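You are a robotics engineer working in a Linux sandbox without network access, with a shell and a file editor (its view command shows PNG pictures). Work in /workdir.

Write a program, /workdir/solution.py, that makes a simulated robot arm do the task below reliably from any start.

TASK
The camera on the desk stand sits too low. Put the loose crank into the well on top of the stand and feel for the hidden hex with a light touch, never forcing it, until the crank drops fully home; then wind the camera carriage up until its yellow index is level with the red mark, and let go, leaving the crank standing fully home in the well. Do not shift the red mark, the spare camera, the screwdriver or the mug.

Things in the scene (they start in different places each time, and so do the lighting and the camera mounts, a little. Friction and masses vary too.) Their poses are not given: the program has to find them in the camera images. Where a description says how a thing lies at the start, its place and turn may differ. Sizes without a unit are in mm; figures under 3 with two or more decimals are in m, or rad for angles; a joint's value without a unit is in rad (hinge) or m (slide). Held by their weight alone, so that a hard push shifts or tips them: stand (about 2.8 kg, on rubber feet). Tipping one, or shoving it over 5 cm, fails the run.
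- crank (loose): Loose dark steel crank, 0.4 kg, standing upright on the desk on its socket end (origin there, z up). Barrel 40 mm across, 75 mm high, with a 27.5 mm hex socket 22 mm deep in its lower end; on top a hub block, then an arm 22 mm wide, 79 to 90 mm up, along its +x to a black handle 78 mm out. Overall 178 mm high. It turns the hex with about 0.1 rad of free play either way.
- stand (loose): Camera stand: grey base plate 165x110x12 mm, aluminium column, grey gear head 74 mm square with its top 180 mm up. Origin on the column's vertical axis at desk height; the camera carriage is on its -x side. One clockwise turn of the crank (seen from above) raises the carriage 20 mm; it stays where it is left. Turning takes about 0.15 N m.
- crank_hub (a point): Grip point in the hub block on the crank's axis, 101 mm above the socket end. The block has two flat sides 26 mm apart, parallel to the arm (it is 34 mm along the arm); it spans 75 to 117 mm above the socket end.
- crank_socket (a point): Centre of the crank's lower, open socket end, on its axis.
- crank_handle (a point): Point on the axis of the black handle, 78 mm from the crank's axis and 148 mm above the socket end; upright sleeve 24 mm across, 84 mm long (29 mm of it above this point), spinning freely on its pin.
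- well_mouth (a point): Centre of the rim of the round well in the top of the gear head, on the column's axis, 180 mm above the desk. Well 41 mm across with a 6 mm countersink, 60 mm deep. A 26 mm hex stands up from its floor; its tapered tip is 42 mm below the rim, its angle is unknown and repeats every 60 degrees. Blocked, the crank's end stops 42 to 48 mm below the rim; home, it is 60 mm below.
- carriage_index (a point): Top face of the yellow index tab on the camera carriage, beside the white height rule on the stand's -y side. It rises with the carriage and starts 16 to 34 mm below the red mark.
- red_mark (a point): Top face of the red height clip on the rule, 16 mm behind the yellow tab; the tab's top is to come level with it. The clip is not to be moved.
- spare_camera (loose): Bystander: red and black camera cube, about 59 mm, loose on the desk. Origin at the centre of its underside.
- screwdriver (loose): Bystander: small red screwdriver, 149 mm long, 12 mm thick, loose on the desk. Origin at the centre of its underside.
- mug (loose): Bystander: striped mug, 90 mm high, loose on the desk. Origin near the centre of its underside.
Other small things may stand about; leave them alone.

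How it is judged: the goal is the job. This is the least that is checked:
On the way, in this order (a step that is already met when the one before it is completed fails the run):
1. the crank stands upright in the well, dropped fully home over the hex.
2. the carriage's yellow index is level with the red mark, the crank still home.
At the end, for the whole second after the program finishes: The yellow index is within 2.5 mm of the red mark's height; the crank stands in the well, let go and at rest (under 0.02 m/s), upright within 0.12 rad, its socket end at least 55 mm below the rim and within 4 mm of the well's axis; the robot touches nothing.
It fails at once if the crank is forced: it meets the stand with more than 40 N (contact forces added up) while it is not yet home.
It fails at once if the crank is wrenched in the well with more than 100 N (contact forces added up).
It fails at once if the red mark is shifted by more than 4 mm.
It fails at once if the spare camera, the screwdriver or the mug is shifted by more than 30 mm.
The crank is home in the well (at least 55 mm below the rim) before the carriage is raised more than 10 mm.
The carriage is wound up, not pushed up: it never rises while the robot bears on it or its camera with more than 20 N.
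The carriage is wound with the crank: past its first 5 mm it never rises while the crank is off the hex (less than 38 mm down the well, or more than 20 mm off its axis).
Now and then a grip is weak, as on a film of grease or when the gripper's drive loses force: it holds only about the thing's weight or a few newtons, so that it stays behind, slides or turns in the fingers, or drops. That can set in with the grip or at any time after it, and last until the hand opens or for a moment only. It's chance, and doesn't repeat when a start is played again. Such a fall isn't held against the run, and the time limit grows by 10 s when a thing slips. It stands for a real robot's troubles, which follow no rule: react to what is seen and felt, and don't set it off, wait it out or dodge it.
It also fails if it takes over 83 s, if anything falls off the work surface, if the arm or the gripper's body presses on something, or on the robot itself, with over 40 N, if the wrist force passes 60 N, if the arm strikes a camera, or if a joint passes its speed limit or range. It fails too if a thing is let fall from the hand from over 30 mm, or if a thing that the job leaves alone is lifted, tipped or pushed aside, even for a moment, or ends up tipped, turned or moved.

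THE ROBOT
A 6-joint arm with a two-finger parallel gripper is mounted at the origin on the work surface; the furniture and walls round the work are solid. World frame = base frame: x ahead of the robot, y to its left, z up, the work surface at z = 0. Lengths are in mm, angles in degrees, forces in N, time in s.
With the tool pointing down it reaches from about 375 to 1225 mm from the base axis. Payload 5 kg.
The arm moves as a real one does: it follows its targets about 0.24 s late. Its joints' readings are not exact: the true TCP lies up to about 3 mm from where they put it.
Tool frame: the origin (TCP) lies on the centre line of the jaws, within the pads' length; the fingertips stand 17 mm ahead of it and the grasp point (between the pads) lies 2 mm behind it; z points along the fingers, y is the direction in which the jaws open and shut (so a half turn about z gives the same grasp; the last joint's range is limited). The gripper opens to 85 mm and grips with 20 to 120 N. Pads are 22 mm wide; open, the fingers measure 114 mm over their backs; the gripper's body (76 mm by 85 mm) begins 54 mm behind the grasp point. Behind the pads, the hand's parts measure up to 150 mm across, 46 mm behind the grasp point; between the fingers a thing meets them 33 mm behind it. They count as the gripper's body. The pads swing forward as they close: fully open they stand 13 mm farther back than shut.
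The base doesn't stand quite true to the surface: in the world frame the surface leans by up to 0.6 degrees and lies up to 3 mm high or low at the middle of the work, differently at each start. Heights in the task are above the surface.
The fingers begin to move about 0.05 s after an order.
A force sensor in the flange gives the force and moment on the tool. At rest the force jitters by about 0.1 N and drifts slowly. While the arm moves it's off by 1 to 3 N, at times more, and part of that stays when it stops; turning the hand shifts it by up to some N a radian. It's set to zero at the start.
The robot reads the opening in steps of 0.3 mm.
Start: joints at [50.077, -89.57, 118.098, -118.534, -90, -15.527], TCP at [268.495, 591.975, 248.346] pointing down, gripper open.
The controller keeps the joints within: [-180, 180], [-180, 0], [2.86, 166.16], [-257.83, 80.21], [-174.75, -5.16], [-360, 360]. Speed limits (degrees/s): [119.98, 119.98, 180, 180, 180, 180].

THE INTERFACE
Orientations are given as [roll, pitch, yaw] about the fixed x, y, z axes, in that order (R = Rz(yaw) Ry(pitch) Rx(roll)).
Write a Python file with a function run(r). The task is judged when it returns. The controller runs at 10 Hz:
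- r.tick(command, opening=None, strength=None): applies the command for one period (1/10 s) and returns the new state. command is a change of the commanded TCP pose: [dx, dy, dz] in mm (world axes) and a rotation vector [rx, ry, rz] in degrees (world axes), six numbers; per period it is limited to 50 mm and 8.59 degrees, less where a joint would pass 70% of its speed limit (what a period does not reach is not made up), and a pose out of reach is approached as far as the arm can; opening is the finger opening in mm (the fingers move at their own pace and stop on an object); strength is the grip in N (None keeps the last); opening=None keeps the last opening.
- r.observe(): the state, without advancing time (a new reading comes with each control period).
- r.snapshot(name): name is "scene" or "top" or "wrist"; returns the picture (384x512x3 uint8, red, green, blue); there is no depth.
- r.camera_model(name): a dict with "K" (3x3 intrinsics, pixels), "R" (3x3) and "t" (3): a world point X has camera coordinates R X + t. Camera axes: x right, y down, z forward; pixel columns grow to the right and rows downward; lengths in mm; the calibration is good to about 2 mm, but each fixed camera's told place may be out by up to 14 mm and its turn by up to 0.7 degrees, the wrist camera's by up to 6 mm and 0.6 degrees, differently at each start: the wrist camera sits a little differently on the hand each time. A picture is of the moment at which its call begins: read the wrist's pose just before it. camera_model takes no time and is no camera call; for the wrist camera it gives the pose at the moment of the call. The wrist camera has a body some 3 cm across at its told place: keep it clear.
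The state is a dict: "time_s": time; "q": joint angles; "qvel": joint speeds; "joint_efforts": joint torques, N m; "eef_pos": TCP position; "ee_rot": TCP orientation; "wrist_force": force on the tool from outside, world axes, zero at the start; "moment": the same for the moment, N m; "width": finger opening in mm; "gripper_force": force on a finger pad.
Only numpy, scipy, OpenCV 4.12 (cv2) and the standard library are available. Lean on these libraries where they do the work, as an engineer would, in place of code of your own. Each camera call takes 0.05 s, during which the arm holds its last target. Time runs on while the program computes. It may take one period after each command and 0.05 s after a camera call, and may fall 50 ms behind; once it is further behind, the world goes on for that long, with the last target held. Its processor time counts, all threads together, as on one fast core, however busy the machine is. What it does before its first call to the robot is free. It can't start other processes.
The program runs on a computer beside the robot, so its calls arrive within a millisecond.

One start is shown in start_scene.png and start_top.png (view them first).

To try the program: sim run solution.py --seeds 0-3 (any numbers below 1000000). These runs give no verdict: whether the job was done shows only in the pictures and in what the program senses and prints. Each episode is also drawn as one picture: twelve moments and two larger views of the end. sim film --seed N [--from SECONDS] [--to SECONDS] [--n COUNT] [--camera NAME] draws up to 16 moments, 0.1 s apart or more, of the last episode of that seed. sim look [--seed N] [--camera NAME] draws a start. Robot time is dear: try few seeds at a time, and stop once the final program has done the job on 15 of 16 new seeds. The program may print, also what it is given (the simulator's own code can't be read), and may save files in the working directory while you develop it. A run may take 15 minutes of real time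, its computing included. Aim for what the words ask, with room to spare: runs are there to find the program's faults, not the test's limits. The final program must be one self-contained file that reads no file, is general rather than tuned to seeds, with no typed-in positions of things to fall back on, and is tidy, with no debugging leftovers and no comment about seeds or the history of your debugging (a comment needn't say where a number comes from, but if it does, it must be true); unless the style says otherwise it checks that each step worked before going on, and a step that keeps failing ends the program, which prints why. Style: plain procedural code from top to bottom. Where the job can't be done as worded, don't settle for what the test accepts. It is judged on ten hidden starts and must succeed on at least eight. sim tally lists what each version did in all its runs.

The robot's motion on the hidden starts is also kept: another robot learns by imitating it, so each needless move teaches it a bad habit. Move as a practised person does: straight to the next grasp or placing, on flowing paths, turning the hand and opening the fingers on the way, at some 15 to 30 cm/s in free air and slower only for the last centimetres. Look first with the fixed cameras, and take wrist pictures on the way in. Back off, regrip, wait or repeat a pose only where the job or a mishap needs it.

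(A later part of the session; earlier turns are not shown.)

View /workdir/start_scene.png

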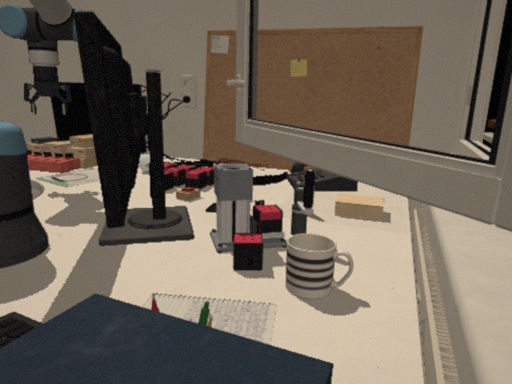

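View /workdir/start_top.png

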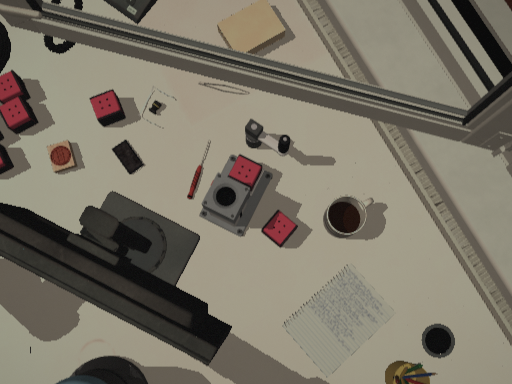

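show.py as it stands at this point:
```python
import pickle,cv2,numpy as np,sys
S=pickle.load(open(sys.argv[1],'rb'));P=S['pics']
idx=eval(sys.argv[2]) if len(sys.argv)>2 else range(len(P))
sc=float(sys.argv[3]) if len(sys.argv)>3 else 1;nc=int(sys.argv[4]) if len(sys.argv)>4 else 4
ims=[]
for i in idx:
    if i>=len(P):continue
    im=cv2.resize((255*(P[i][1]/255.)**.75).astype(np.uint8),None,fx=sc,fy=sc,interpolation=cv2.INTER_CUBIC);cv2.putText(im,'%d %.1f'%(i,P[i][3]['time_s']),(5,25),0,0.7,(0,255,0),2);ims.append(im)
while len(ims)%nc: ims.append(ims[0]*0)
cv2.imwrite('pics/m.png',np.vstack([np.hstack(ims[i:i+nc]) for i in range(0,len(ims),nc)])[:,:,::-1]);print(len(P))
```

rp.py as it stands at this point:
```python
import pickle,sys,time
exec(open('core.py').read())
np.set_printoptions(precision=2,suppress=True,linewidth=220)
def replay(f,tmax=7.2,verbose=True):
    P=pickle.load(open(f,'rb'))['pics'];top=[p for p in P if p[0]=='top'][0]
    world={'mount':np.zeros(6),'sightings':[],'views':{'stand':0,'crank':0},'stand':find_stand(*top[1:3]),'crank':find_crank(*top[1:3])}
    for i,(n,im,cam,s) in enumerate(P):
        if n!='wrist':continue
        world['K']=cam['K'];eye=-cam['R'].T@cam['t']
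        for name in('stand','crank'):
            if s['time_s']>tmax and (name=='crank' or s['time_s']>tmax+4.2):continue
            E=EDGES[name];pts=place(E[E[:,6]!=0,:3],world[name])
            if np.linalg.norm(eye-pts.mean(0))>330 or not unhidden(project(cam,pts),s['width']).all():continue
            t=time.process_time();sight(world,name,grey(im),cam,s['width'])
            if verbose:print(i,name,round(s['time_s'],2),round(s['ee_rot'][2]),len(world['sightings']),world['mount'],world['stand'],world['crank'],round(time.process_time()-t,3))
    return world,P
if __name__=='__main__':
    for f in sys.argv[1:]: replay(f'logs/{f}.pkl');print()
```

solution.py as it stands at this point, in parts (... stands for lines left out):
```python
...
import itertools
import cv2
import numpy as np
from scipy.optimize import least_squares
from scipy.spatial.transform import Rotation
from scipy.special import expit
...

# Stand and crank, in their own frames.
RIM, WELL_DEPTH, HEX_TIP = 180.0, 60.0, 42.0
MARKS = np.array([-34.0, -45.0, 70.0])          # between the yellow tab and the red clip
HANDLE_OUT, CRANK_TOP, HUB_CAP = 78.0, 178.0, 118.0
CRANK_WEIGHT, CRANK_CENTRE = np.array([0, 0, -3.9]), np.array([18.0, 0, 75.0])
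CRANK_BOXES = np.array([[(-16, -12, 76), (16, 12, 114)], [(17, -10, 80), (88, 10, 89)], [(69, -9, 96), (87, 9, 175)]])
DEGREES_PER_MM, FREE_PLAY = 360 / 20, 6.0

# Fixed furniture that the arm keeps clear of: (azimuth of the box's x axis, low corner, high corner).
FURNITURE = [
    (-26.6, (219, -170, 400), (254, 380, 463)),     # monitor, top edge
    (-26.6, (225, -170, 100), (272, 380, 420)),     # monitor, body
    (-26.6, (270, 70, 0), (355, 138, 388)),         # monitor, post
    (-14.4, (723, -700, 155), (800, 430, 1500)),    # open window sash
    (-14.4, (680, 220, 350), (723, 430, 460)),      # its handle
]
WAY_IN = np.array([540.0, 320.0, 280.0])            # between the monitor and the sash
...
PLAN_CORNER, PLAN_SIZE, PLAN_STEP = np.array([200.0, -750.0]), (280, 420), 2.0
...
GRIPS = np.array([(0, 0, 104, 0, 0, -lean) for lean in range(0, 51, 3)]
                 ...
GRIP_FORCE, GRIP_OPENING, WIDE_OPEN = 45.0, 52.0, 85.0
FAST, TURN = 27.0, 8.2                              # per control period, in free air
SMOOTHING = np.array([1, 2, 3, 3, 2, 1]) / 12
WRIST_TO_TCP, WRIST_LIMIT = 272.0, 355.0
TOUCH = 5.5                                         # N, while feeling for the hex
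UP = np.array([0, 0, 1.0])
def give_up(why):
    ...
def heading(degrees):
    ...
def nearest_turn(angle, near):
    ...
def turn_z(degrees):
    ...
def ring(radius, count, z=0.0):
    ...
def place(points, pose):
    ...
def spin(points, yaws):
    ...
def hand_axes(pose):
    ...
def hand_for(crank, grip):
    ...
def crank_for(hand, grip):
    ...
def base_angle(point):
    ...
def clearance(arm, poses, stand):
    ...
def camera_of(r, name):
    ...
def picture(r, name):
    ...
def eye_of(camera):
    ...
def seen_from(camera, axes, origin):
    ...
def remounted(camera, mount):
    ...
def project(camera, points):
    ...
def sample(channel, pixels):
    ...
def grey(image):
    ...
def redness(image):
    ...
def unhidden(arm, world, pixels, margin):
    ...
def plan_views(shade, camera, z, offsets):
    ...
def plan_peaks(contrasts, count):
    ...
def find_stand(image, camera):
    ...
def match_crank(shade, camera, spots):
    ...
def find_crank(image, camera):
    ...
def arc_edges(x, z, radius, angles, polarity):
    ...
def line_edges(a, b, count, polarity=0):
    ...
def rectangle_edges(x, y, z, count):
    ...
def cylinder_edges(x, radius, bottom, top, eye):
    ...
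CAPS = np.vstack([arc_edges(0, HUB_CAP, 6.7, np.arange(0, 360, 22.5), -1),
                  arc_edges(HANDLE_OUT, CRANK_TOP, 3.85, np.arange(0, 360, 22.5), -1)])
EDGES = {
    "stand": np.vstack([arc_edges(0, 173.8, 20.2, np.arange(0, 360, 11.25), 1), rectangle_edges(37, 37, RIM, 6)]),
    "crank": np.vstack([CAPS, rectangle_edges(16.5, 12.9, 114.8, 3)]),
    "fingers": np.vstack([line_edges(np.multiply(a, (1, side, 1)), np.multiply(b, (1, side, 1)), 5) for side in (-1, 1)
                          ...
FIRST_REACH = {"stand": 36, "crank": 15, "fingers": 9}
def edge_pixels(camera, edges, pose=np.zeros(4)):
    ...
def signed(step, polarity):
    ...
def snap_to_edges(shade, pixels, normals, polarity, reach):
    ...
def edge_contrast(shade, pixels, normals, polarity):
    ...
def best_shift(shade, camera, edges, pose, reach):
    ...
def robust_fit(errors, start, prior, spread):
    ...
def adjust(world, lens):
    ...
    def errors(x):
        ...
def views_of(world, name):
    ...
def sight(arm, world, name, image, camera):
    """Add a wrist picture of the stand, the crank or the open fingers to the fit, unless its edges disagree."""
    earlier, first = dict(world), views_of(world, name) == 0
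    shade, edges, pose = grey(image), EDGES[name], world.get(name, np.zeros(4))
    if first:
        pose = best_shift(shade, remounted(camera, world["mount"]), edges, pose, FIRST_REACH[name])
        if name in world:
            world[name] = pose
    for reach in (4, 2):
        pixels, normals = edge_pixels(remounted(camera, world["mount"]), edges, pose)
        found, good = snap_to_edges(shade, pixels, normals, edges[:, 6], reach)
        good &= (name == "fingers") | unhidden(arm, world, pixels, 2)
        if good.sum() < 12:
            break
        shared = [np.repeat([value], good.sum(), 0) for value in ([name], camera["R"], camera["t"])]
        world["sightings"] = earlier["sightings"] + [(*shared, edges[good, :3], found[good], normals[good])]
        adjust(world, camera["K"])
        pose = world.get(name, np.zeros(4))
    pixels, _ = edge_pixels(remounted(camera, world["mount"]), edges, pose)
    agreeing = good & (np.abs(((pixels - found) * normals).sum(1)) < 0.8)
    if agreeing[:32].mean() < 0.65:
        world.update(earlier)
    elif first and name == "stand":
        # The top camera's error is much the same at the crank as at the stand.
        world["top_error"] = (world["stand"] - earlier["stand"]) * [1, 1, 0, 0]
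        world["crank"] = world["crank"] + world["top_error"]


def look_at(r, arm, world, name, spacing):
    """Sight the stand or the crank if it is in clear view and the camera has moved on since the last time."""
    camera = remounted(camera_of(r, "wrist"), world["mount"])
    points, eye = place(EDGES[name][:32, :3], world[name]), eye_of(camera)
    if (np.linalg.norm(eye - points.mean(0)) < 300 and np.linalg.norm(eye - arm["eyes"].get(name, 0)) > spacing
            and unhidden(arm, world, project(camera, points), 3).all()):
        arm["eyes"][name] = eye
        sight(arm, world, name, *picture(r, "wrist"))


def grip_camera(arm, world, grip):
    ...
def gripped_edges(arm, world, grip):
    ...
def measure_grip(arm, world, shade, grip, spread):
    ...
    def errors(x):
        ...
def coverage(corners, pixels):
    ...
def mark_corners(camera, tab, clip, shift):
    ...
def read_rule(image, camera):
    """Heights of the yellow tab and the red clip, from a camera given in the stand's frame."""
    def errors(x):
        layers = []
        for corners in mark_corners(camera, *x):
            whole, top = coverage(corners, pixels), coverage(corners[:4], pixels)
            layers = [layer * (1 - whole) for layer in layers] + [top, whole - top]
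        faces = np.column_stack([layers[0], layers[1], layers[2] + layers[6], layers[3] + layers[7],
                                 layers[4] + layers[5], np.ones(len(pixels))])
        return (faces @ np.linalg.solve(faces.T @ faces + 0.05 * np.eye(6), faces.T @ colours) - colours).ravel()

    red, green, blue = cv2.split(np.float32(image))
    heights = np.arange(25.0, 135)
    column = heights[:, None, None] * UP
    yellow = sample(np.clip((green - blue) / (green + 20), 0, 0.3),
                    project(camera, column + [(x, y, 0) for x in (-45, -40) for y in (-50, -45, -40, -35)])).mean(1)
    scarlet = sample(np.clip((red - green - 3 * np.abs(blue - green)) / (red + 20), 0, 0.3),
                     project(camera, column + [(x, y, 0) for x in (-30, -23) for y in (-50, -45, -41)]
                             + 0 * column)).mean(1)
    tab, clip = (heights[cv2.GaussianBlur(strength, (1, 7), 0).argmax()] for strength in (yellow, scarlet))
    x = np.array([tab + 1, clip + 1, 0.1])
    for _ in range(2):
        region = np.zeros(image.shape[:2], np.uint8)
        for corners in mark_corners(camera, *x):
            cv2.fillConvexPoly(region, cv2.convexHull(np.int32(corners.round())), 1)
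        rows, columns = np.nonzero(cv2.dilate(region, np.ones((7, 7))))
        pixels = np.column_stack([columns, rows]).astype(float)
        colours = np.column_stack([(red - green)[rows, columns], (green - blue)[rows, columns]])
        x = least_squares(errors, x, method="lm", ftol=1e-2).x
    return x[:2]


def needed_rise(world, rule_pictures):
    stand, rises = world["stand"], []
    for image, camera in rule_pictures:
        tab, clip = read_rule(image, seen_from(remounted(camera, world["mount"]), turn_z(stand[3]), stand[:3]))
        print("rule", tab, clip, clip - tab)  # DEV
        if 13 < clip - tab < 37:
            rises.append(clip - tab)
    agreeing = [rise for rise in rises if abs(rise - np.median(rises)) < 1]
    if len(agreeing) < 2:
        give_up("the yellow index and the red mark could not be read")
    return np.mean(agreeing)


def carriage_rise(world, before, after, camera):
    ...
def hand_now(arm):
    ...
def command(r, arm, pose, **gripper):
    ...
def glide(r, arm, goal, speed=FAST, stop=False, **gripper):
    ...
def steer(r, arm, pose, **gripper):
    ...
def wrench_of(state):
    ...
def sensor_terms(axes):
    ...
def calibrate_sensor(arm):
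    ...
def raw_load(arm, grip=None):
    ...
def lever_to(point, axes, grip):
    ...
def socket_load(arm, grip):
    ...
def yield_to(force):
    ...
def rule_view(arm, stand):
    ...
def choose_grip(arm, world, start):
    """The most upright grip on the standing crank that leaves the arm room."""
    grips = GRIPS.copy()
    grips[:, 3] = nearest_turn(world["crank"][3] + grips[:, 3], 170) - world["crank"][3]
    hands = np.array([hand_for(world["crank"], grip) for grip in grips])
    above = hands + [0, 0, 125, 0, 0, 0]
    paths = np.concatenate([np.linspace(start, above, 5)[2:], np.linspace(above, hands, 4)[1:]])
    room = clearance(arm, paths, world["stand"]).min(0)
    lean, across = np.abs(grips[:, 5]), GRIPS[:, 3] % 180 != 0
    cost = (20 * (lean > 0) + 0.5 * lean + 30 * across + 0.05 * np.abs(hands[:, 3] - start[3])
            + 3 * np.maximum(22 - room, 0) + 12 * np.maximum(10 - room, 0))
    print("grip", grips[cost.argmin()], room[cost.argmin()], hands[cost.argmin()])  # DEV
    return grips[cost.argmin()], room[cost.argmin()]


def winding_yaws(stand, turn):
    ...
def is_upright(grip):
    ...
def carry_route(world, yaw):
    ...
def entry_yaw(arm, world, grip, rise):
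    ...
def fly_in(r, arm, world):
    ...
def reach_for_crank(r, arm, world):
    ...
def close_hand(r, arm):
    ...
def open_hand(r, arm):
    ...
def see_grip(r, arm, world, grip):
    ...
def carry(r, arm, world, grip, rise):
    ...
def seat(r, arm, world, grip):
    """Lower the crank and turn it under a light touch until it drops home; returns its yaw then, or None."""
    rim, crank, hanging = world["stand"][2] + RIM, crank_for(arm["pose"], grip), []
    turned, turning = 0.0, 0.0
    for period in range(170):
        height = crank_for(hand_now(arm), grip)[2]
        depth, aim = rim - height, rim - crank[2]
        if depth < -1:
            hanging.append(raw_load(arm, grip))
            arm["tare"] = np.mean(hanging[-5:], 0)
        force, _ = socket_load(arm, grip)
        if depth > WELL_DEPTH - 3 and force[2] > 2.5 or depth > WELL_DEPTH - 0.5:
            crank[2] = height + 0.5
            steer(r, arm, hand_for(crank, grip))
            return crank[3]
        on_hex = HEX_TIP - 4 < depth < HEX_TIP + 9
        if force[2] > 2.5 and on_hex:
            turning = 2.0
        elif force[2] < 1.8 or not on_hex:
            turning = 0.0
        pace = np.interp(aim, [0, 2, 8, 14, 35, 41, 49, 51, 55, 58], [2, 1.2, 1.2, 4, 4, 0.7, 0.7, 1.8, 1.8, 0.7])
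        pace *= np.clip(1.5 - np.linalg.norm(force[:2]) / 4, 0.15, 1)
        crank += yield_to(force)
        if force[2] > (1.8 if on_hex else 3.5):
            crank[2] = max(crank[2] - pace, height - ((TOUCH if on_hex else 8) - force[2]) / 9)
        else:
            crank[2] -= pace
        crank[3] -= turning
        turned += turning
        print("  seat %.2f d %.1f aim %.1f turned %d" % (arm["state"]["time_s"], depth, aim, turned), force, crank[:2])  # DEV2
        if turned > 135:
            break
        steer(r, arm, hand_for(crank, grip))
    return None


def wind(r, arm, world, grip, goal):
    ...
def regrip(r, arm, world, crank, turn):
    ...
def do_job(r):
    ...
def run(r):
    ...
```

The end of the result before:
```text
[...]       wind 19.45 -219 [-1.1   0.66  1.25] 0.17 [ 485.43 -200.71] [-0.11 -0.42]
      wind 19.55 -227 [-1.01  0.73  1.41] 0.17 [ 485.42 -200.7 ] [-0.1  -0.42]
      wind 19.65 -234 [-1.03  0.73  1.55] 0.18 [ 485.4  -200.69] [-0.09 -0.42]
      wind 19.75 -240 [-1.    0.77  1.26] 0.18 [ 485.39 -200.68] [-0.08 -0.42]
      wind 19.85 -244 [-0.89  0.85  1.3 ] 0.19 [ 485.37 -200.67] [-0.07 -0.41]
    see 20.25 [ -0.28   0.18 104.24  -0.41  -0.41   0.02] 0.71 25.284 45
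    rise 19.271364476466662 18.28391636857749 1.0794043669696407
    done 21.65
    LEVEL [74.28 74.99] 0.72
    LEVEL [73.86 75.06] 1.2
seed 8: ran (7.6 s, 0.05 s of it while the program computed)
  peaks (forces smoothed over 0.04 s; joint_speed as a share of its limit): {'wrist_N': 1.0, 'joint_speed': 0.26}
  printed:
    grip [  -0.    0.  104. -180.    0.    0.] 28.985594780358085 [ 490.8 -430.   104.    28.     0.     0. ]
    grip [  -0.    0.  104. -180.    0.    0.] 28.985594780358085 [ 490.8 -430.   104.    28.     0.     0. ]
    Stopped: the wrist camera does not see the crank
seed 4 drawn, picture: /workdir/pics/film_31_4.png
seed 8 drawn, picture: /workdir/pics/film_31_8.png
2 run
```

```bash
cd /workdir; cat > ed.py <<'E'
def sub(*pairs,f='solution.py'):
    s=open(f).read()
    for a,b in zip(pairs[::2],pairs[1::2]):
        assert s.count(a)==1,(s.count(a),a)
        s=s.replace(a,b)
    open(f,'w').write(s)
def cut(a,b,new,f='solution.py'):
    s=open(f).read();i=s.index(a);j=s.index(b,i) if b else len(s);open(f,'w').write(s[:i]+new+s[j:])
E
python3 - <<'E'
from ed import *
sub('360 / 20, 6.0','360 / 20, 11.0',
'''    if first:
        pose = best_shift(shade, remounted(camera, world["mount"]), edges, pose, FIRST_REACH[name])
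''','''    if name != "fingers":
        edges = edges[unhidden(arm, world, edge_pixels(remounted(camera, world["mount"]), edges, pose)[0], 3)]
    if first:
        pose = best_shift(shade, remounted(camera, world["mount"]), edges, pose, FIRST_REACH[name])
''',
'''        good &= (name == "fingers") | unhidden(arm, world, pixels, 2)
''','',
'if agreeing[:32].mean() < 0.65:','if agreeing[np.abs(edges[:, 6]) == np.abs(edges[0, 6])].mean() < 0.65:',
'points, eye = place(EDGES[name][:32, :3], world[name]), eye_of(camera)','points, eye = place(EDGES[name][:32 if name == "stand" else 16, :3], world[name]), eye_of(camera)',
'''0.05 * np.abs(hands[:, 3] - start[3])''','''0.05 * turning''',
'''    cost = (20 * (lean''','''    turning = np.abs(hands[:, 3] - start[3]) + np.maximum(200 - hands[:, 3], 0)    # now, and later for the winding
    cost = (20 * (lean''',
'''        if depth > WELL_DEPTH - 3 and force[2] > 2.5 or depth > WELL_DEPTH - 0.5:
            crank[2] = height + 0.5
            steer(r, arm, hand_for(crank, grip))
            return crank[3]
''','''        if depth > WELL_DEPTH - 2.5:
            return crank[3]
''',
'[0, 2, 8, 14, 35, 41, 49, 51, 55, 58], [2, 1.2, 1.2, 4, 4, 0.7, 0.7, 1.8, 1.8, 0.7]','[0, 2, 7, 12, 35, 41, 48, 50], [2, 1.4, 1.4, 4, 4, 0.7, 0.7, 2]',
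'''        crank[3] -= turning
''','''        crank[2] = max(crank[2], rim - WELL_DEPTH + 0.8)
        crank[3] -= turning
''',
'''[(x, y, 0) for x in (-30, -23) for y in (-50, -45, -41)]
                             + 0 * column))''','''[(x, y, 0) for x in (-30, -23) for y in (-50, -45, -41)]))''',
'print("rule", tab, clip, clip - tab)','print("rule %.1f %.1f %.2f" % (tab, clip, clip - tab), end="; ")',
)
E
cat > go.sh <<'E'
#!/bin/bash
s=$1; shift; cat "$@" wrap.py > dev.py
sim run dev.py --seeds $s > out.txt; awk '/^seed/{s=$2; sub(":","",s)} /KEY/{print "mv logs/k"$2".pkl logs/"s".pkl"}' out.txt | sh; grep -v -e KEY -e '  seat' -e '  wind' -e drawn out.txt; cat out.txt >> all.txt
E
./go.sh 8,0,18,3 solution.py post.py
```

```text
seed 8: ran (30.1 s)
  peaks (forces smoothed over 0.04 s; joint_speed as a share of its limit): {'wrist_N': 10.82, 'joint_speed': 0.57}
  printed:
    grip [  0.   0. 104.   0.   0.   0.] 28.985594780358085 [ 490.8 -430.   104.   208.     0.     0. ]
    grip [  0.   0. 104.   0.   0.   0.] 28.985594780358085 [ 490.8 -430.   104.   208.     0.     0. ]
    [ 0.97 -3.24  1.38  0.07 -0.22  0.17] [ 494.26 -127.19   -0.89  147.56] [ 490.91 -419.42   -0.16  209.58] [3, 7, 2] [-0.1   8.51 -0.    0.  ]
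    rule 58.9 76.6 17.70; rule 58.4 76.1 17.73; rule 57.8 75.3 17.55; rule 57.9 75.4 17.56; rule 57.6 75.1 17.44; see 8.10 [ -0.4    0.24 105.73   0.39   0.79  -0.37] 0.92 25.284 49
    see 8.65 [ -0.45   0.23 105.64   0.35   0.77  -0.32] 0.95 25.284 49
    see 9.10 [ -0.48   0.21 105.67   0.37   0.78  -0.28] 0.97 25.284 49
    see 9.65 [ -0.45   0.25 105.62   0.37   0.82  -0.31] 0.95 25.284 49
    see 10.20 [ -0.58   0.21 105.58   0.37   0.83  -0.19] 0.92 25.284 49
    see 10.65 [ -0.55   0.22 105.56   0.36   0.83  -0.21] 0.95 25.284 49
    see 16.15 [ -0.56   0.23 105.51   0.39   0.92  -0.22] 0.82 25.284 49
    home 16.1 [ -1.4    1.31 121.87  35.99]
    see 20.90 [ -0.5    0.21 105.58   0.27   0.85  -0.14] 0.82 25.284 50
    rise 17.595391680140217 17.66087559125874 0.9131488568532404
    done 22.3
    LEVEL [75.13 75.79] 0.65
    LEVEL [75.31 75.78] 0.47
seed 0: ran (29.6 s)
  peaks (forces smoothed over 0.04 s; joint_speed as a share of its limit): {'wrist_N': 11.94, 'joint_speed': 0.51}
  printed:
    grip [  0.   0. 104.   0.   0.   0.] 22.96154109451753 [ 528.8 -432.   104.   196.     0.     0. ]
    grip [  0.   0. 104.   0.   0.   0.] 22.96154109451753 [ 528.8 -432.   104.   196.     0.     0. ]
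    [-3.57 -4.54  1.38 -0.08 -0.56 -0.22] [ 555.32 -141.53    3.22  128.53] [ 522.51 -429.38    2.45  197.07] [3, 7, 2] [-10.88   2.23   0.     0.  ]
    rule 54.9 74.5 19.63; rule 54.9 74.4 19.57; rule 54.6 74.2 19.61; rule 53.9 73.6 19.74; rule 53.3 72.6 19.30; see 8.20 [  0.11   0.24 104.4    0.83   0.69  -0.21] 0.98 25.284 45
    see 8.75 [  0.1    0.31 104.38   0.81   0.71  -0.2 ] 0.98 25.284 45
    see 9.20 [  0.11   0.31 104.34   0.82   0.73  -0.19] 0.98 25.284 45
    see 9.75 [  0.07   0.28 104.21   0.83   0.82  -0.11] 0.93 25.284 45
    see 10.30 [ -0.14   0.14 103.89   0.85   1.     0.05] 0.89 25.284 45
    see 10.75 [ -0.54   0.09 103.56   0.55   0.99   0.38] 0.89 25.284 44
    see 14.95 [ -0.41   0.34 103.47   0.7    1.39   0.29] 0.79 25.284 45
    home 14.9 [ -1.76   1.27 121.76  68.62]
    see 20.10 [ -0.49   0.43 103.34   0.6    1.54   0.44] 0.74 25.284 46
    rise 19.567297527095185 20.528902563854494 1.1333715890353915
    done 21.5
    LEVEL [74.75 74.36] -0.39
    LEVEL [75.29 74.99] -0.3
seed 18: ran (10.85 s)
  peaks (forces smoothed over 0.04 s; joint_speed as a share of its limit): {'wrist_N': 4.68, 'joint_speed': 0.56}
  printed:
    grip [  0.   0. 104.   0.   0.  -9.] 26.731852639826897 [ 418. -370.  104.  150.    0.   -9.]
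    grip [  0.   0. 104.   0.   0.  -9.] 26.731852639826897 [ 418. -370.  104.  150.    0.   -9.]
    [-7.53 -7.3  -5.12  0.01 -0.67  0.77] [ 492.4  -227.72    7.89  139.65] [ 409.77 -381.77   10.82  149.27] [2, 4, 2] [-9.07 -7.36  0.   -0.  ]
    rule 49.9 76.1 26.23; rule 49.3 75.4 26.10; rule 49.0 74.7 25.74; rule 48.5 74.1 25.65; rule 47.7 73.3 25.63; entry 150.0 66.7221905426402 148.12264404876288
    see 7.70 [ -0.09   0.52 103.74  -1.43  -0.31  -9.59] 0.19 25.026 46
    Stopped: lost
seed 3: ran (39.65 s)
  peaks (forces smoothed over 0.04 s; joint_speed as a share of its limit): {'wrist_N': 7.23, 'joint_speed': 0.45}
  printed:
    grip [  0.   0. 104.   0.   0. -21.] 22.16969001008343 [ 342.  -398.8  104.   106.     0.   -21. ]
    grip [  0.   0. 104.   0.   0. -21.] 22.16969001008343 [ 342.  -398.8  104.   106.     0.   -21. ]
    [-1.14 -0.83  2.45 -0.3  -0.21 -0.05] [ 549.6  -128.83   -0.72  140.07] [ 341.5  -384.75   -3.08  105.89] [3, 4, 2] [-0.69 12.89 -0.    0.  ]
    rule 53.5 85.7 32.25; rule 53.6 85.7 32.12; rule 53.5 85.5 31.94; rule 53.1 85.1 32.01; rule 52.3 84.6 32.25; entry 120.0 28.38331507710201 272.89669092665804
    see 7.85 [ -0.24   0.01 104.25   0.11  -0.28 -21.79] 0.73 25.284 44
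    see 8.40 [ -0.22  -0.01 104.22   0.14  -0.25 -21.81] 0.76 25.284 44
    see 8.85 [ -0.22   0.   104.23   0.19  -0.25 -21.83] 0.76 25.284 44
    see 9.30 [ -0.22   0.04 104.28   0.14  -0.32 -21.93] 0.76 25.284 44
    see 9.85 [ -0.15   0.01 104.25   0.23  -0.29 -22.05] 0.74 25.284 44
    see 10.40 [ -0.1    0.04 104.25   0.14  -0.37 -22.21] 0.8 25.284 44
    see 15.80 [  0.32   0.08 104.16   0.26  -0.55 -23.64] 0.74 25.284 44
    home 15.8 [  0.54  -5.13 121.7  -34.16]
    see 28.55 [ -0.26   0.27 102.47 181.13  -0.03  -1.7 ] 0.6 25.284 49
    rise 32.114346476581076 33.32246047745503 -0.40276444710821124
    done 29.95
    LEVEL [86.04 85.75] -0.3
    LEVEL [86.52 86.5 ] -0.02
4 run
```

```bash
cd /workdir; awk '/^seed/{print;n=0} /  seat/{n++; if(n%3==0)print} /  wind/{n++; if(n%8==0)print}' out.txt | cut -c1-120; python3 show.py logs/18.pkl "range(1,16)" .8 5
```

View /workdir/pics/m.png

```text
seed 8: ran (30.1 s)
      seat 11.15 d -9.3 aim -6.0 turned 0 [-0.02 -0.01 -0.25] [ 494.22 -127.19]
      seat 11.45 d -4.2 aim 0.0 turned 0 [-0.01  0.01 -0.54] [ 494.22 -127.19]
      seat 11.75 d 1.6 aim 4.8 turned 0 [ 0.01 -0.01  0.85] [ 494.22 -127.19]
      seat 12.05 d 6.1 aim 9.3 turned 0 [-0.04  0.09 -0.18] [ 494.22 -127.19]
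      seat 12.35 d 12.2 aim 19.9 turned 0 [-0.21  0.54  2.09] [ 494.21 -127.18]
      seat 12.65 d 23.1 aim 31.9 turned 0 [-0.27  0.55  1.2 ] [ 494.21 -127.17]
      seat 12.95 d 34.9 aim 41.0 turned 0 [-0.81  0.61 -0.01] [ 494.17 -127.14]
      seat 13.25 d 41.4 aim 43.1 turned 0 [-0.71  0.49 -0.36] [ 494.14 -127.11]
      seat 13.55 d 43.1 aim 42.9 turned 4 [-2.75  2.29  6.88] [ 493.93 -126.94]
      seat 13.85 d 43.2 aim 43.2 turned 10 [-2.5   1.7   5.49] [ 493.66 -126.77]
      seat 14.15 d 43.5 aim 43.6 turned 16 [-1.88  1.82  3.43] [ 493.46 -126.6 ]
      seat 14.45 d 43.9 aim 43.9 turned 22 [-1.35  1.88  4.93] [ 493.31 -126.41]
      seat 14.75 d 44.2 aim 44.2 turned 26 [-0.37  0.56  1.47] [ 493.26 -126.32]
      seat 15.05 d 45.2 aim 46.3 turned 26 [0.14 0.26 0.4 ] [ 493.26 -126.32]
      seat 15.35 d 47.2 aim 48.4 turned 26 [0.12 0.13 0.61] [ 493.26 -126.32]
      seat 15.65 d 49.7 aim 53.0 turned 26 [0.08 0.15 0.07] [ 493.26 -126.32]
      seat 15.95 d 54.8 aim 59.0 turned 26 [0.07 0.11 0.42] [ 493.26 -126.32]
      wind 16.50 175 [-0.5   0.74  4.07] 0.04 [ 493.25 -126.31] [-0.52  0.21]
      wind 17.30 112 [ 6.43  0.69 -1.97] 0.18 [ 493.66 -125.82] [-0.53 -0.14]
      wind 18.10 46 [ 3.96 -4.55 -0.4 ] 0.03 [ 494.8  -126.17] [-0.64 -0.74]
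      wind 18.90 -19 [-1.45 -4.26  2.54] -0.02 [ 495.02 -126.97] [-0.67 -1.18]
      wind 19.70 -85 [-3.05 -1.9   5.  ] 0.06 [ 494.58 -127.54] [-0.61 -1.53]
      wind 20.50 -143 [-2.12 -0.33  3.62] 0.17 [ 494.17 -127.72] [-0.46 -1.7 ]
seed 0: ran (29.6 s)
      seat 11.25 d -9.4 aim -6.2 turned 0 [-0.04 -0.04  0.5 ] [ 554.85 -141.63]
      seat 11.55 d -4.3 aim -0.2 turned 0 [0.04 0.01 0.32] [ 554.85 -141.63]
      seat 11.85 d 1.5 aim 4.7 turned 0 [ 0.04 -0.01 -0.03] [ 554.85 -141.63]
      seat 12.15 d 6.0 aim 9.1 turned 0 [ 0.07 -0.01 -0.07] [ 554.85 -141.63]
      seat 12.45 d 11.9 aim 19.4 turned 0 [0.05 0.04 0.52] [ 554.85 -141.63]
      seat 12.75 d 22.7 aim 31.4 turned 0 [0.04 0.07 1.14] [ 554.85 -141.63]
      seat 13.05 d 34.5 aim 40.9 turned 0 [ 0.09 -0.01  0.23] [ 554.85 -141.63]
      seat 13.35 d 41.3 aim 43.0 turned 0 [-0.03 -0.03  0.49] [ 554.85 -141.63]
      seat 13.65 d 43.8 aim 45.1 turned 0 [-0.95  1.07  0.49] [ 554.82 -141.6 ]
      seat 13.95 d 46.1 aim 47.2 turned 0 [-0.96  0.91  0.79] [ 554.76 -141.54]
      seat 14.25 d 48.2 aim 49.8 turned 0 [-0.78  0.79  0.81] [ 554.71 -141.48]
      seat 14.55 d 51.8 aim 55.6 turned 0 [-0.73  0.67  0.26] [ 554.66 -141.44]
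      seat 14.85 d 57.3 aim 59.2 turned 0 [-0.45  0.57 -0.06] [ 554.64 -141.41]
      wind 14.95 197 [-0.37  0.53 -0.1 ] 0.01 [ 554.64 -141.41] [-0.28  0.15]
      wind 15.80 150 [2.56 3.64 1.4 ] 0.27 [ 554.31 -140.82] [-0.11 -0.16]
      wind 16.60 84 [ 7.16 -1.18 -4.51] 0.31 [ 555.33 -140.52] [-0.22 -0.7 ]
      wind 17.40 19 [ 2.71 -4.09 -3.29] 0.29 [ 556.32 -141.04] [-0.17 -1.27]
      wind 18.20 -47 [-0.92 -3.62 -0.92] 0.2 [ 556.48 -141.71] [-0.05 -1.6 ]
      wind 19.00 -112 [-2.55 -1.74  2.12] 0.14 [ 556.18 -142.18] [ 0.14 -1.81]
seed 18: ran (10.85 s)
seed 3: ran (39.65 s)
      seat 11.10 d -9.5 aim -6.0 turned 0 [-0.02  0.   -0.06] [ 549.62 -128.9 ]
      seat 11.40 d -4.3 aim 0.0 turned 0 [-0.03  0.08 -0.31] [ 549.62 -128.9 ]
      seat 11.70 d 1.5 aim 4.8 turned 0 [ 0.03 -0.09  0.2 ] [ 549.62 -128.9 ]
      seat 12.00 d 6.0 aim 9.3 turned 0 [-0.2  -1.2   2.88] [ 549.62 -128.93]
      seat 12.30 d 11.8 aim 18.4 turned 0 [-0.39 -3.23  1.5 ] [ 549.59 -129.22]
      seat 12.60 d 20.4 aim 26.9 turned 0 [-0.28 -2.55  1.12] [ 549.56 -129.51]
      seat 12.90 d 29.7 aim 38.2 turned 0 [ 0.16 -1.83  0.25] [ 549.55 -129.68]
      seat 13.20 d 39.1 aim 42.1 turned 0 [ 0.49 -1.39  0.67] [ 549.59 -129.81]
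      seat 13.50 d 42.7 aim 44.2 turned 0 [ 0.42 -0.92  1.56] [ 549.61 -129.87]
      seat 13.80 d 43.9 aim 43.8 turned 4 [ 0.11 -2.5   6.36] [ 549.63 -130.08]
      seat 14.10 d 43.9 aim 44.0 turned 10 [ 0.75 -1.65  3.43] [ 549.7  -130.26]
      seat 14.40 d 44.3 aim 44.5 turned 14 [ 0.66 -1.05  0.43] [ 549.74 -130.34]
      seat 14.70 d 45.4 aim 46.6 turned 14 [ 0.1  -1.67  0.73] [ 549.76 -130.45]
      seat 15.00 d 47.3 aim 48.7 turned 14 [-0.12 -1.67  0.46] [ 549.75 -130.6 ]
      seat 15.30 d 50.1 aim 53.9 turned 14 [ 0.01 -1.35  0.93] [ 549.75 -130.72]
      seat 15.60 d 55.5 aim 59.2 turned 14 [ 0.24 -0.81  0.43] [ 549.76 -130.78]
      wind 21.25 75 [-1.9   1.81  6.61] 0.22 [ 549.71 -130.66] [0.07 0.03]
      wind 22.05 10 [-2.22  4.64  3.03] 0.25 [ 549.14 -130.14] [0.03 0.4 ]
      wind 22.85 -56 [2.61 4.75 0.18] 0.24 [ 549.16 -129.25] [-0.11  0.84]
      wind 23.65 -121 [-0.23  0.3   3.17] 0.22 [ 549.43 -128.88] [-0.23  1.03]
      wind 24.45 -187 [2.34 2.3  1.17] 0.2 [ 549.53 -128.71] [-0.3   0.96]
      wind 25.25 -253 [ 4.57  0.18 -1.93] 0.2 [ 550.15 -128.42] [-0.46  0.65]
      wind 26.05 -318 [ 1.17 -2.29 -0.53] 0.24 [ 550.69 -128.62] [-0.53  0.35]
      wind 26.85 -384 [-1.04 -1.9   3.49] 0.26 [ 550.68 -128.96] [-0.57  0.18]
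      wind 27.65 -449 [-1.47 -1.05  3.68] 0.24 [ 550.5  -129.18] [-0.55  0.04]
seed 0 drawn, picture: /workdir/pics/film_35_0.png
seed 3 drawn, picture: /workdir/pics/film_35_3.png
seed 8 drawn, picture: /workdir/pics/film_35_8.png
seed 18 drawn, picture: /workdir/pics/film_35_18.png
25
```

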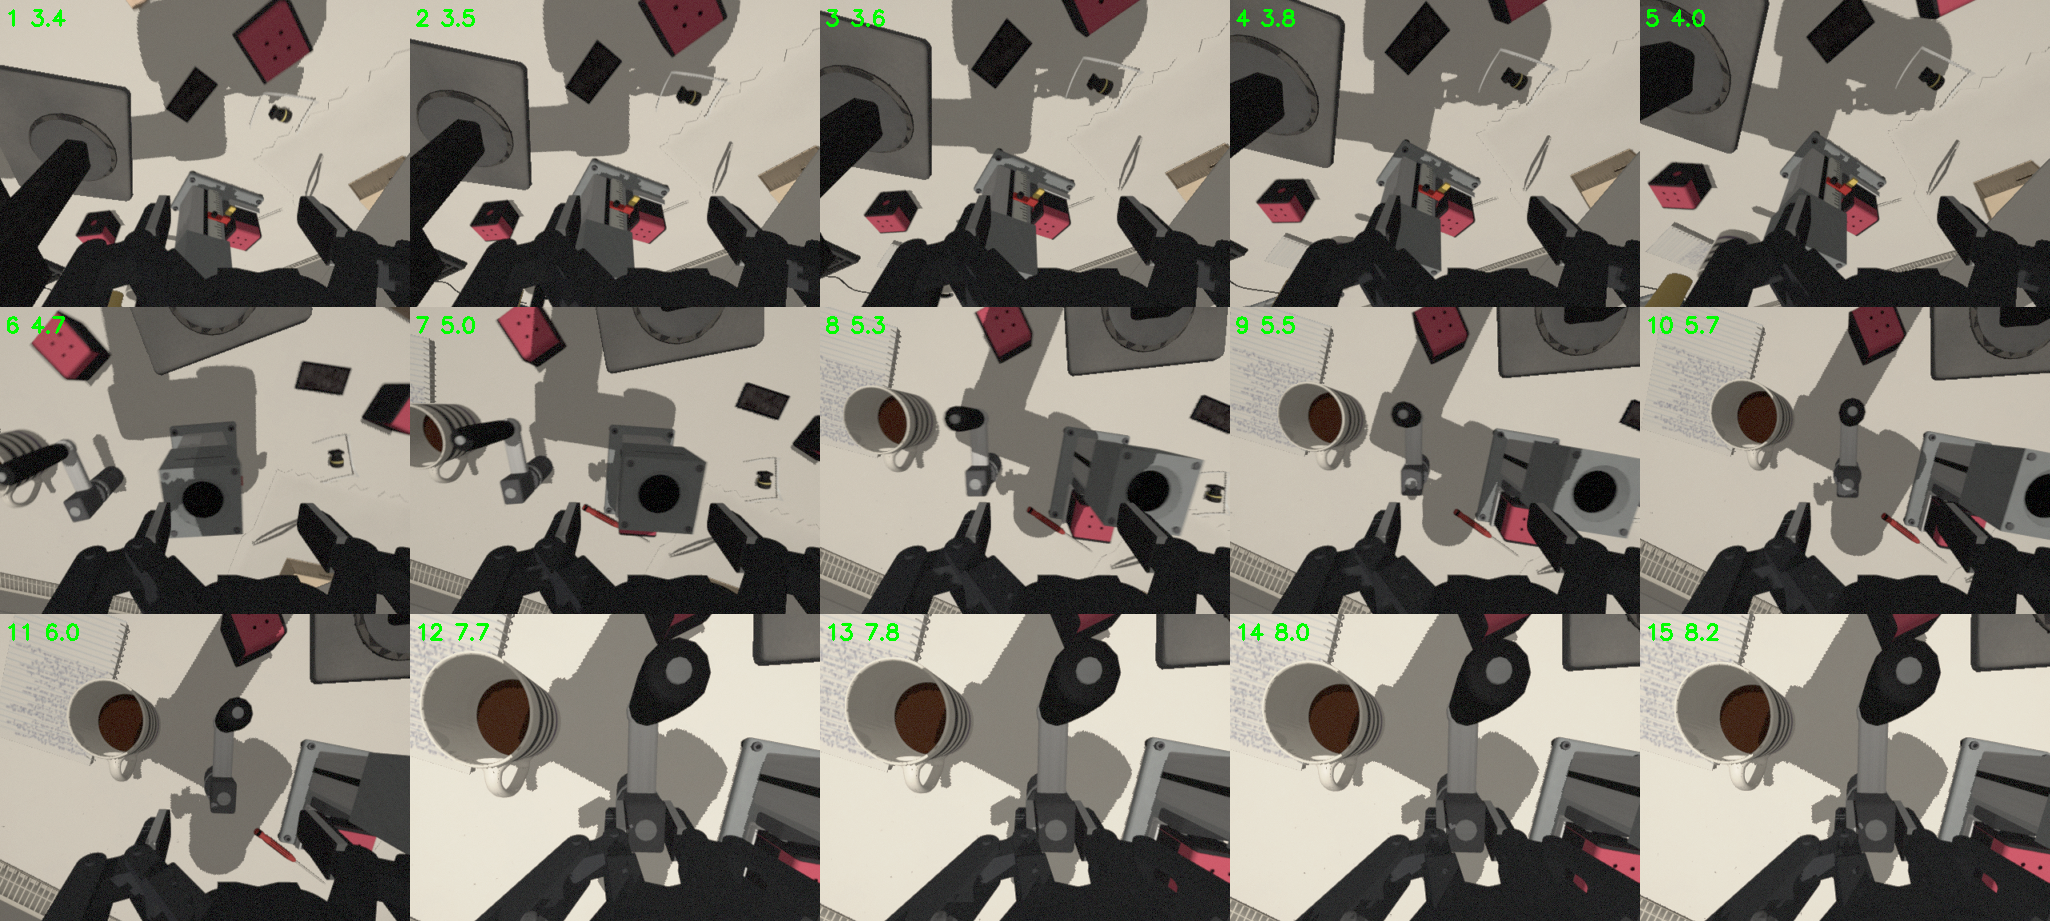

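```bash
cd /workdir; cat > rp.py <<'E'
import pickle,sys,time
exec(open('solution.py').read())
np.set_printoptions(precision=2,suppress=True,linewidth=220)
def load(k):
    S=pickle.load(open(f'logs/{k}.pkl','rb'));return S
def overlay(im,uv,ok=None,sc=2):
    b=cv2.resize((255*(im/255.)**.6).astype(np.uint8),None,fx=sc,fy=sc,interpolation=cv2.INTER_CUBIC)
    for p in uv: cv2.circle(b,tuple(np.round(p*sc+(sc-1)/2).astype(int)),1,(0,255,0),-1)
    return b
def replay(k,fingers=True,verbose=True):
    S=load(k);P=S['pics'];top=P[0];arm=S['arm']
    world={'mount':np.zeros(6),'sightings':[],'stand':find_stand(*top[1:3]),'crank':find_crank(*top[1:3])}
    for i,(n,im,cam,s) in enumerate(P):
        if n!='wrist':continue
        if s['width']<45:break
        arm['state']=s
        if fingers and views_of(world,'fingers')<2: sight(arm,world,'fingers',im,arm['camera']);verbose and print(i,'fingers',len(world['sightings']),world['mount'])
        for name in('stand','crank'):
            c=remounted(cam,world['mount']);pts=place(EDGES[name][:32 if name=='stand' else 16,:3],world[name])
            if np.linalg.norm(eye_of(c)-pts.mean(0))>300 or not unhidden(arm,world,project(c,pts),3).all():continue
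            t=time.process_time();sight(arm,world,name,im,cam)
            if verbose:print(i,name,round(s['time_s'],2),round(s['ee_rot'][2]),len(world['sightings']),world['mount'],world['stand'],world['crank'],round(time.process_time()-t,3))
    return S,world,arm
if __name__=='__main__':
    for f in sys.argv[1:]:
        S,w,arm=replay(f);replay(f,False);print()
        uv=project(remounted(arm['camera'],w['mount']),EDGES['fingers'][:,:3])
        cv2.imwrite('pics/m.png',overlay(S['pics'][1][1],uv,sc=6)[225*6:325*6,160*6:460*6,::-1])
E
python3 rp.py 0 18
```

View /workdir/pics/m.png

```text
1 fingers 1 [-2.45 -4.3   0.96 -0.21 -0.16 -0.35]
2 fingers 2 [-2.67 -4.01  0.91 -0.33 -0.24 -0.34]
6 stand 4.5 149 3 [-2.67 -4.17  0.97 -0.26 -0.24 -0.34] [ 555.12 -141.77    2.58  128.26] [ 517.92 -429.77    0.    196.  ] 0.017
7 stand 4.75 161 4 [-2.89 -4.28  1.07 -0.21 -0.31 -0.3 ] [ 555.06 -141.64    3.13  128.39] [ 517.92 -429.77    0.    196.  ] 0.014
8 stand 5.0 169 5 [-3.4  -4.19  1.2  -0.22 -0.49 -0.2 ] [ 555.16 -141.54    3.12  128.52] [ 517.92 -429.77    0.    196.  ] 0.015
9 crank 5.25 176 6 [-3.39 -4.2   1.21 -0.21 -0.48 -0.2 ] [ 555.17 -141.54    3.12  128.52] [ 522.48 -430.14    1.76  197.18] 0.018
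10 crank 5.6 -175 7 [-3.54 -4.5   1.34 -0.09 -0.54 -0.19] [ 555.29 -141.55    3.21  128.55] [ 522.5  -429.32    2.68  197.09] 0.017
11 crank 5.75 -170 8 [-3.57 -4.51  1.36 -0.08 -0.55 -0.2 ] [ 555.29 -141.54    3.23  128.55] [ 522.53 -429.33    2.54  197.13] 0.018
12 crank 5.9 -167 9 [-3.56 -4.36  1.31 -0.15 -0.55 -0.19] [ 555.23 -141.51    3.19  128.54] [ 522.45 -429.44    2.36  197.14] 0.018
13 crank 6.15 -164 10 [-3.51 -4.48  1.33 -0.1  -0.53 -0.2 ] [ 555.28 -141.56    3.2   128.54] [ 522.52 -429.47    2.4   197.09] 0.019
14 crank 6.4 -163 11 [-3.51 -4.54  1.35 -0.08 -0.53 -0.21] [ 555.31 -141.56    3.21  128.53] [ 522.52 -429.44    2.42  197.07] 0.02
15 crank 6.65 -163 12 [-3.57 -4.54  1.38 -0.08 -0.56 -0.22] [ 555.32 -141.53    3.22  128.53] [ 522.51 -429.38    2.45  197.07] 0.021
6 stand 4.5 149 1 [ 0.03 -1.1   3.14 -0.04 -0.05 -0.03] [ 559.73 -142.03    2.31  128.41] [ 522.53 -430.03    0.    196.  ] 0.019
7 stand 4.75 161 2 [-2.4  -4.98  1.75 -0.01 -0.14 -0.13] [ 555.06 -141.77    2.64  128.49] [ 522.53 -430.03    0.    196.  ] 0.015
8 stand 5.0 169 3 [-2.85 -4.57  1.37 -0.1  -0.34 -0.12] [ 555.2  -141.54    2.88  128.55] [ 522.53 -430.03    0.    196.  ] 0.014
9 crank 5.25 176 4 [-2.97 -4.83  2.11 -0.1  -0.33 -0.11] [ 555.14 -141.67    2.09  128.55] [ 522.65 -430.34    1.41  197.06] 0.018
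10 crank 5.6 -175 5 [-2.61 -5.38  2.42 -0.02 -0.38 -0.21] [ 555.2  -141.18    1.84  128.47] [ 522.16 -429.14    1.7   196.84] 0.016
11 crank 5.75 -170 6 [-2.61 -5.36  2.37 -0.04 -0.4  -0.23] [ 555.19 -141.09    1.89  128.45] [ 522.1  -429.09    1.53  196.91] 0.017
12 crank 5.9 -167 7 [-2.93 -5.1   2.37 -0.1  -0.43 -0.2 ] [ 555.12 -141.26    1.89  128.48] [ 522.17 -429.35    1.31  197.  ] 0.017
13 crank 6.15 -164 8 [-2.91 -5.18  2.46 -0.07 -0.43 -0.2 ] [ 555.16 -141.28    1.83  128.48] [ 522.22 -429.37    1.22  196.97] 0.018
14 crank 6.4 -163 9 [-2.7  -5.3   2.53 -0.06 -0.43 -0.25] [ 555.21 -141.08    1.77  128.43] [ 522.09 -429.16    1.1   196.94] 0.019
15 crank 6.65 -163 10 [-2.89 -5.2   2.79 -0.06 -0.48 -0.27] [ 555.34 -141.15    1.66  128.43] [ 522.24 -429.09    0.93  196.94] 0.02

1 fingers 1 [-4.95 -7.82 -6.09 -0.    0.16  0.24]
2 fingers 1 [-4.95 -7.82 -6.09 -0.    0.16  0.24]
3 fingers 1 [-4.95 -7.82 -6.09 -0.    0.16  0.24]
4 fingers 1 [-4.95 -7.82 -6.09 -0.    0.16  0.24]
5 fingers 2 [-4.72 -7.86 -6.14  0.06  0.28  0.35]
6 stand 4.7 135 3 [-4.74 -7.11 -6.29 -0.23  0.27  0.36] [ 490.93 -227.36    8.79  138.78] [ 408.93 -377.36    0.    150.  ] 0.019
7 stand 4.95 143 4 [-6.07 -5.86 -6.09 -0.59 -0.14  0.7 ] [ 491.75 -227.72    7.41  139.47] [ 408.93 -377.36    0.    150.  ] 0.014
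8 crank 5.3 147 5 [-6.33 -5.52 -6.04 -0.72 -0.24  0.71] [ 491.75 -227.58    7.27  139.46] [ 408.4  -382.37    8.62  149.8 ] 0.019
9 crank 5.45 148 6 [-6.75 -6.27 -5.69 -0.41 -0.39  0.74] [ 492.01 -227.67    7.54  139.55] [ 409.01 -382.04    9.83  149.49] 0.016
10 crank 5.7 149 7 [-7.19 -7.22 -5.26 -0.01 -0.53  0.79] [ 492.31 -227.82    7.89  139.67] [ 409.65 -381.95   11.08  149.25] 0.017
11 crank 6.05 150 8 [-7.53 -7.3  -5.12  0.01 -0.67  0.77] [ 492.4  -227.72    7.89  139.65] [ 409.77 -381.77   10.82  149.27] 0.017
6 stand 4.7 135 1 [ 0.03 -1.12  3.25 -0.15 -0.01  0.  ] [ 500.95 -229.77    2.39  138.13] [ 418.95 -379.77    0.    150.  ] 0.019
7 stand 4.95 143 2 [-0.37 -4.29  1.71 -0.45 -0.13 -0.01] [ 497.86 -226.57    2.22  138.8 ] [ 418.95 -379.77    0.    150.  ] 0.014
8 crank 5.3 147 3 [-0.7  -4.82  2.66 -0.42 -0.18 -0.04] [ 497.65 -226.61    1.26  138.75] [ 413.3  -379.47    1.83  148.83] 0.018
9 crank 5.45 148 4 [-2.26 -5.49  3.75 -0.05 -0.37  0.14] [ 497.53 -227.6     1.08  138.93] [ 413.98 -380.18    2.4   148.74] 0.015
10 crank 5.7 149 5 [-3.35 -5.94  4.46  0.22 -0.47  0.28] [ 497.42 -228.41    1.03  139.07] [ 414.32 -380.94    2.72  148.69] 0.016
11 crank 6.05 150 6 [-3.01 -6.29  4.09  0.15 -0.67  0.16] [ 497.62 -227.24    1.2   138.96] [ 414.34 -379.67    2.4   148.74] 0.017
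```

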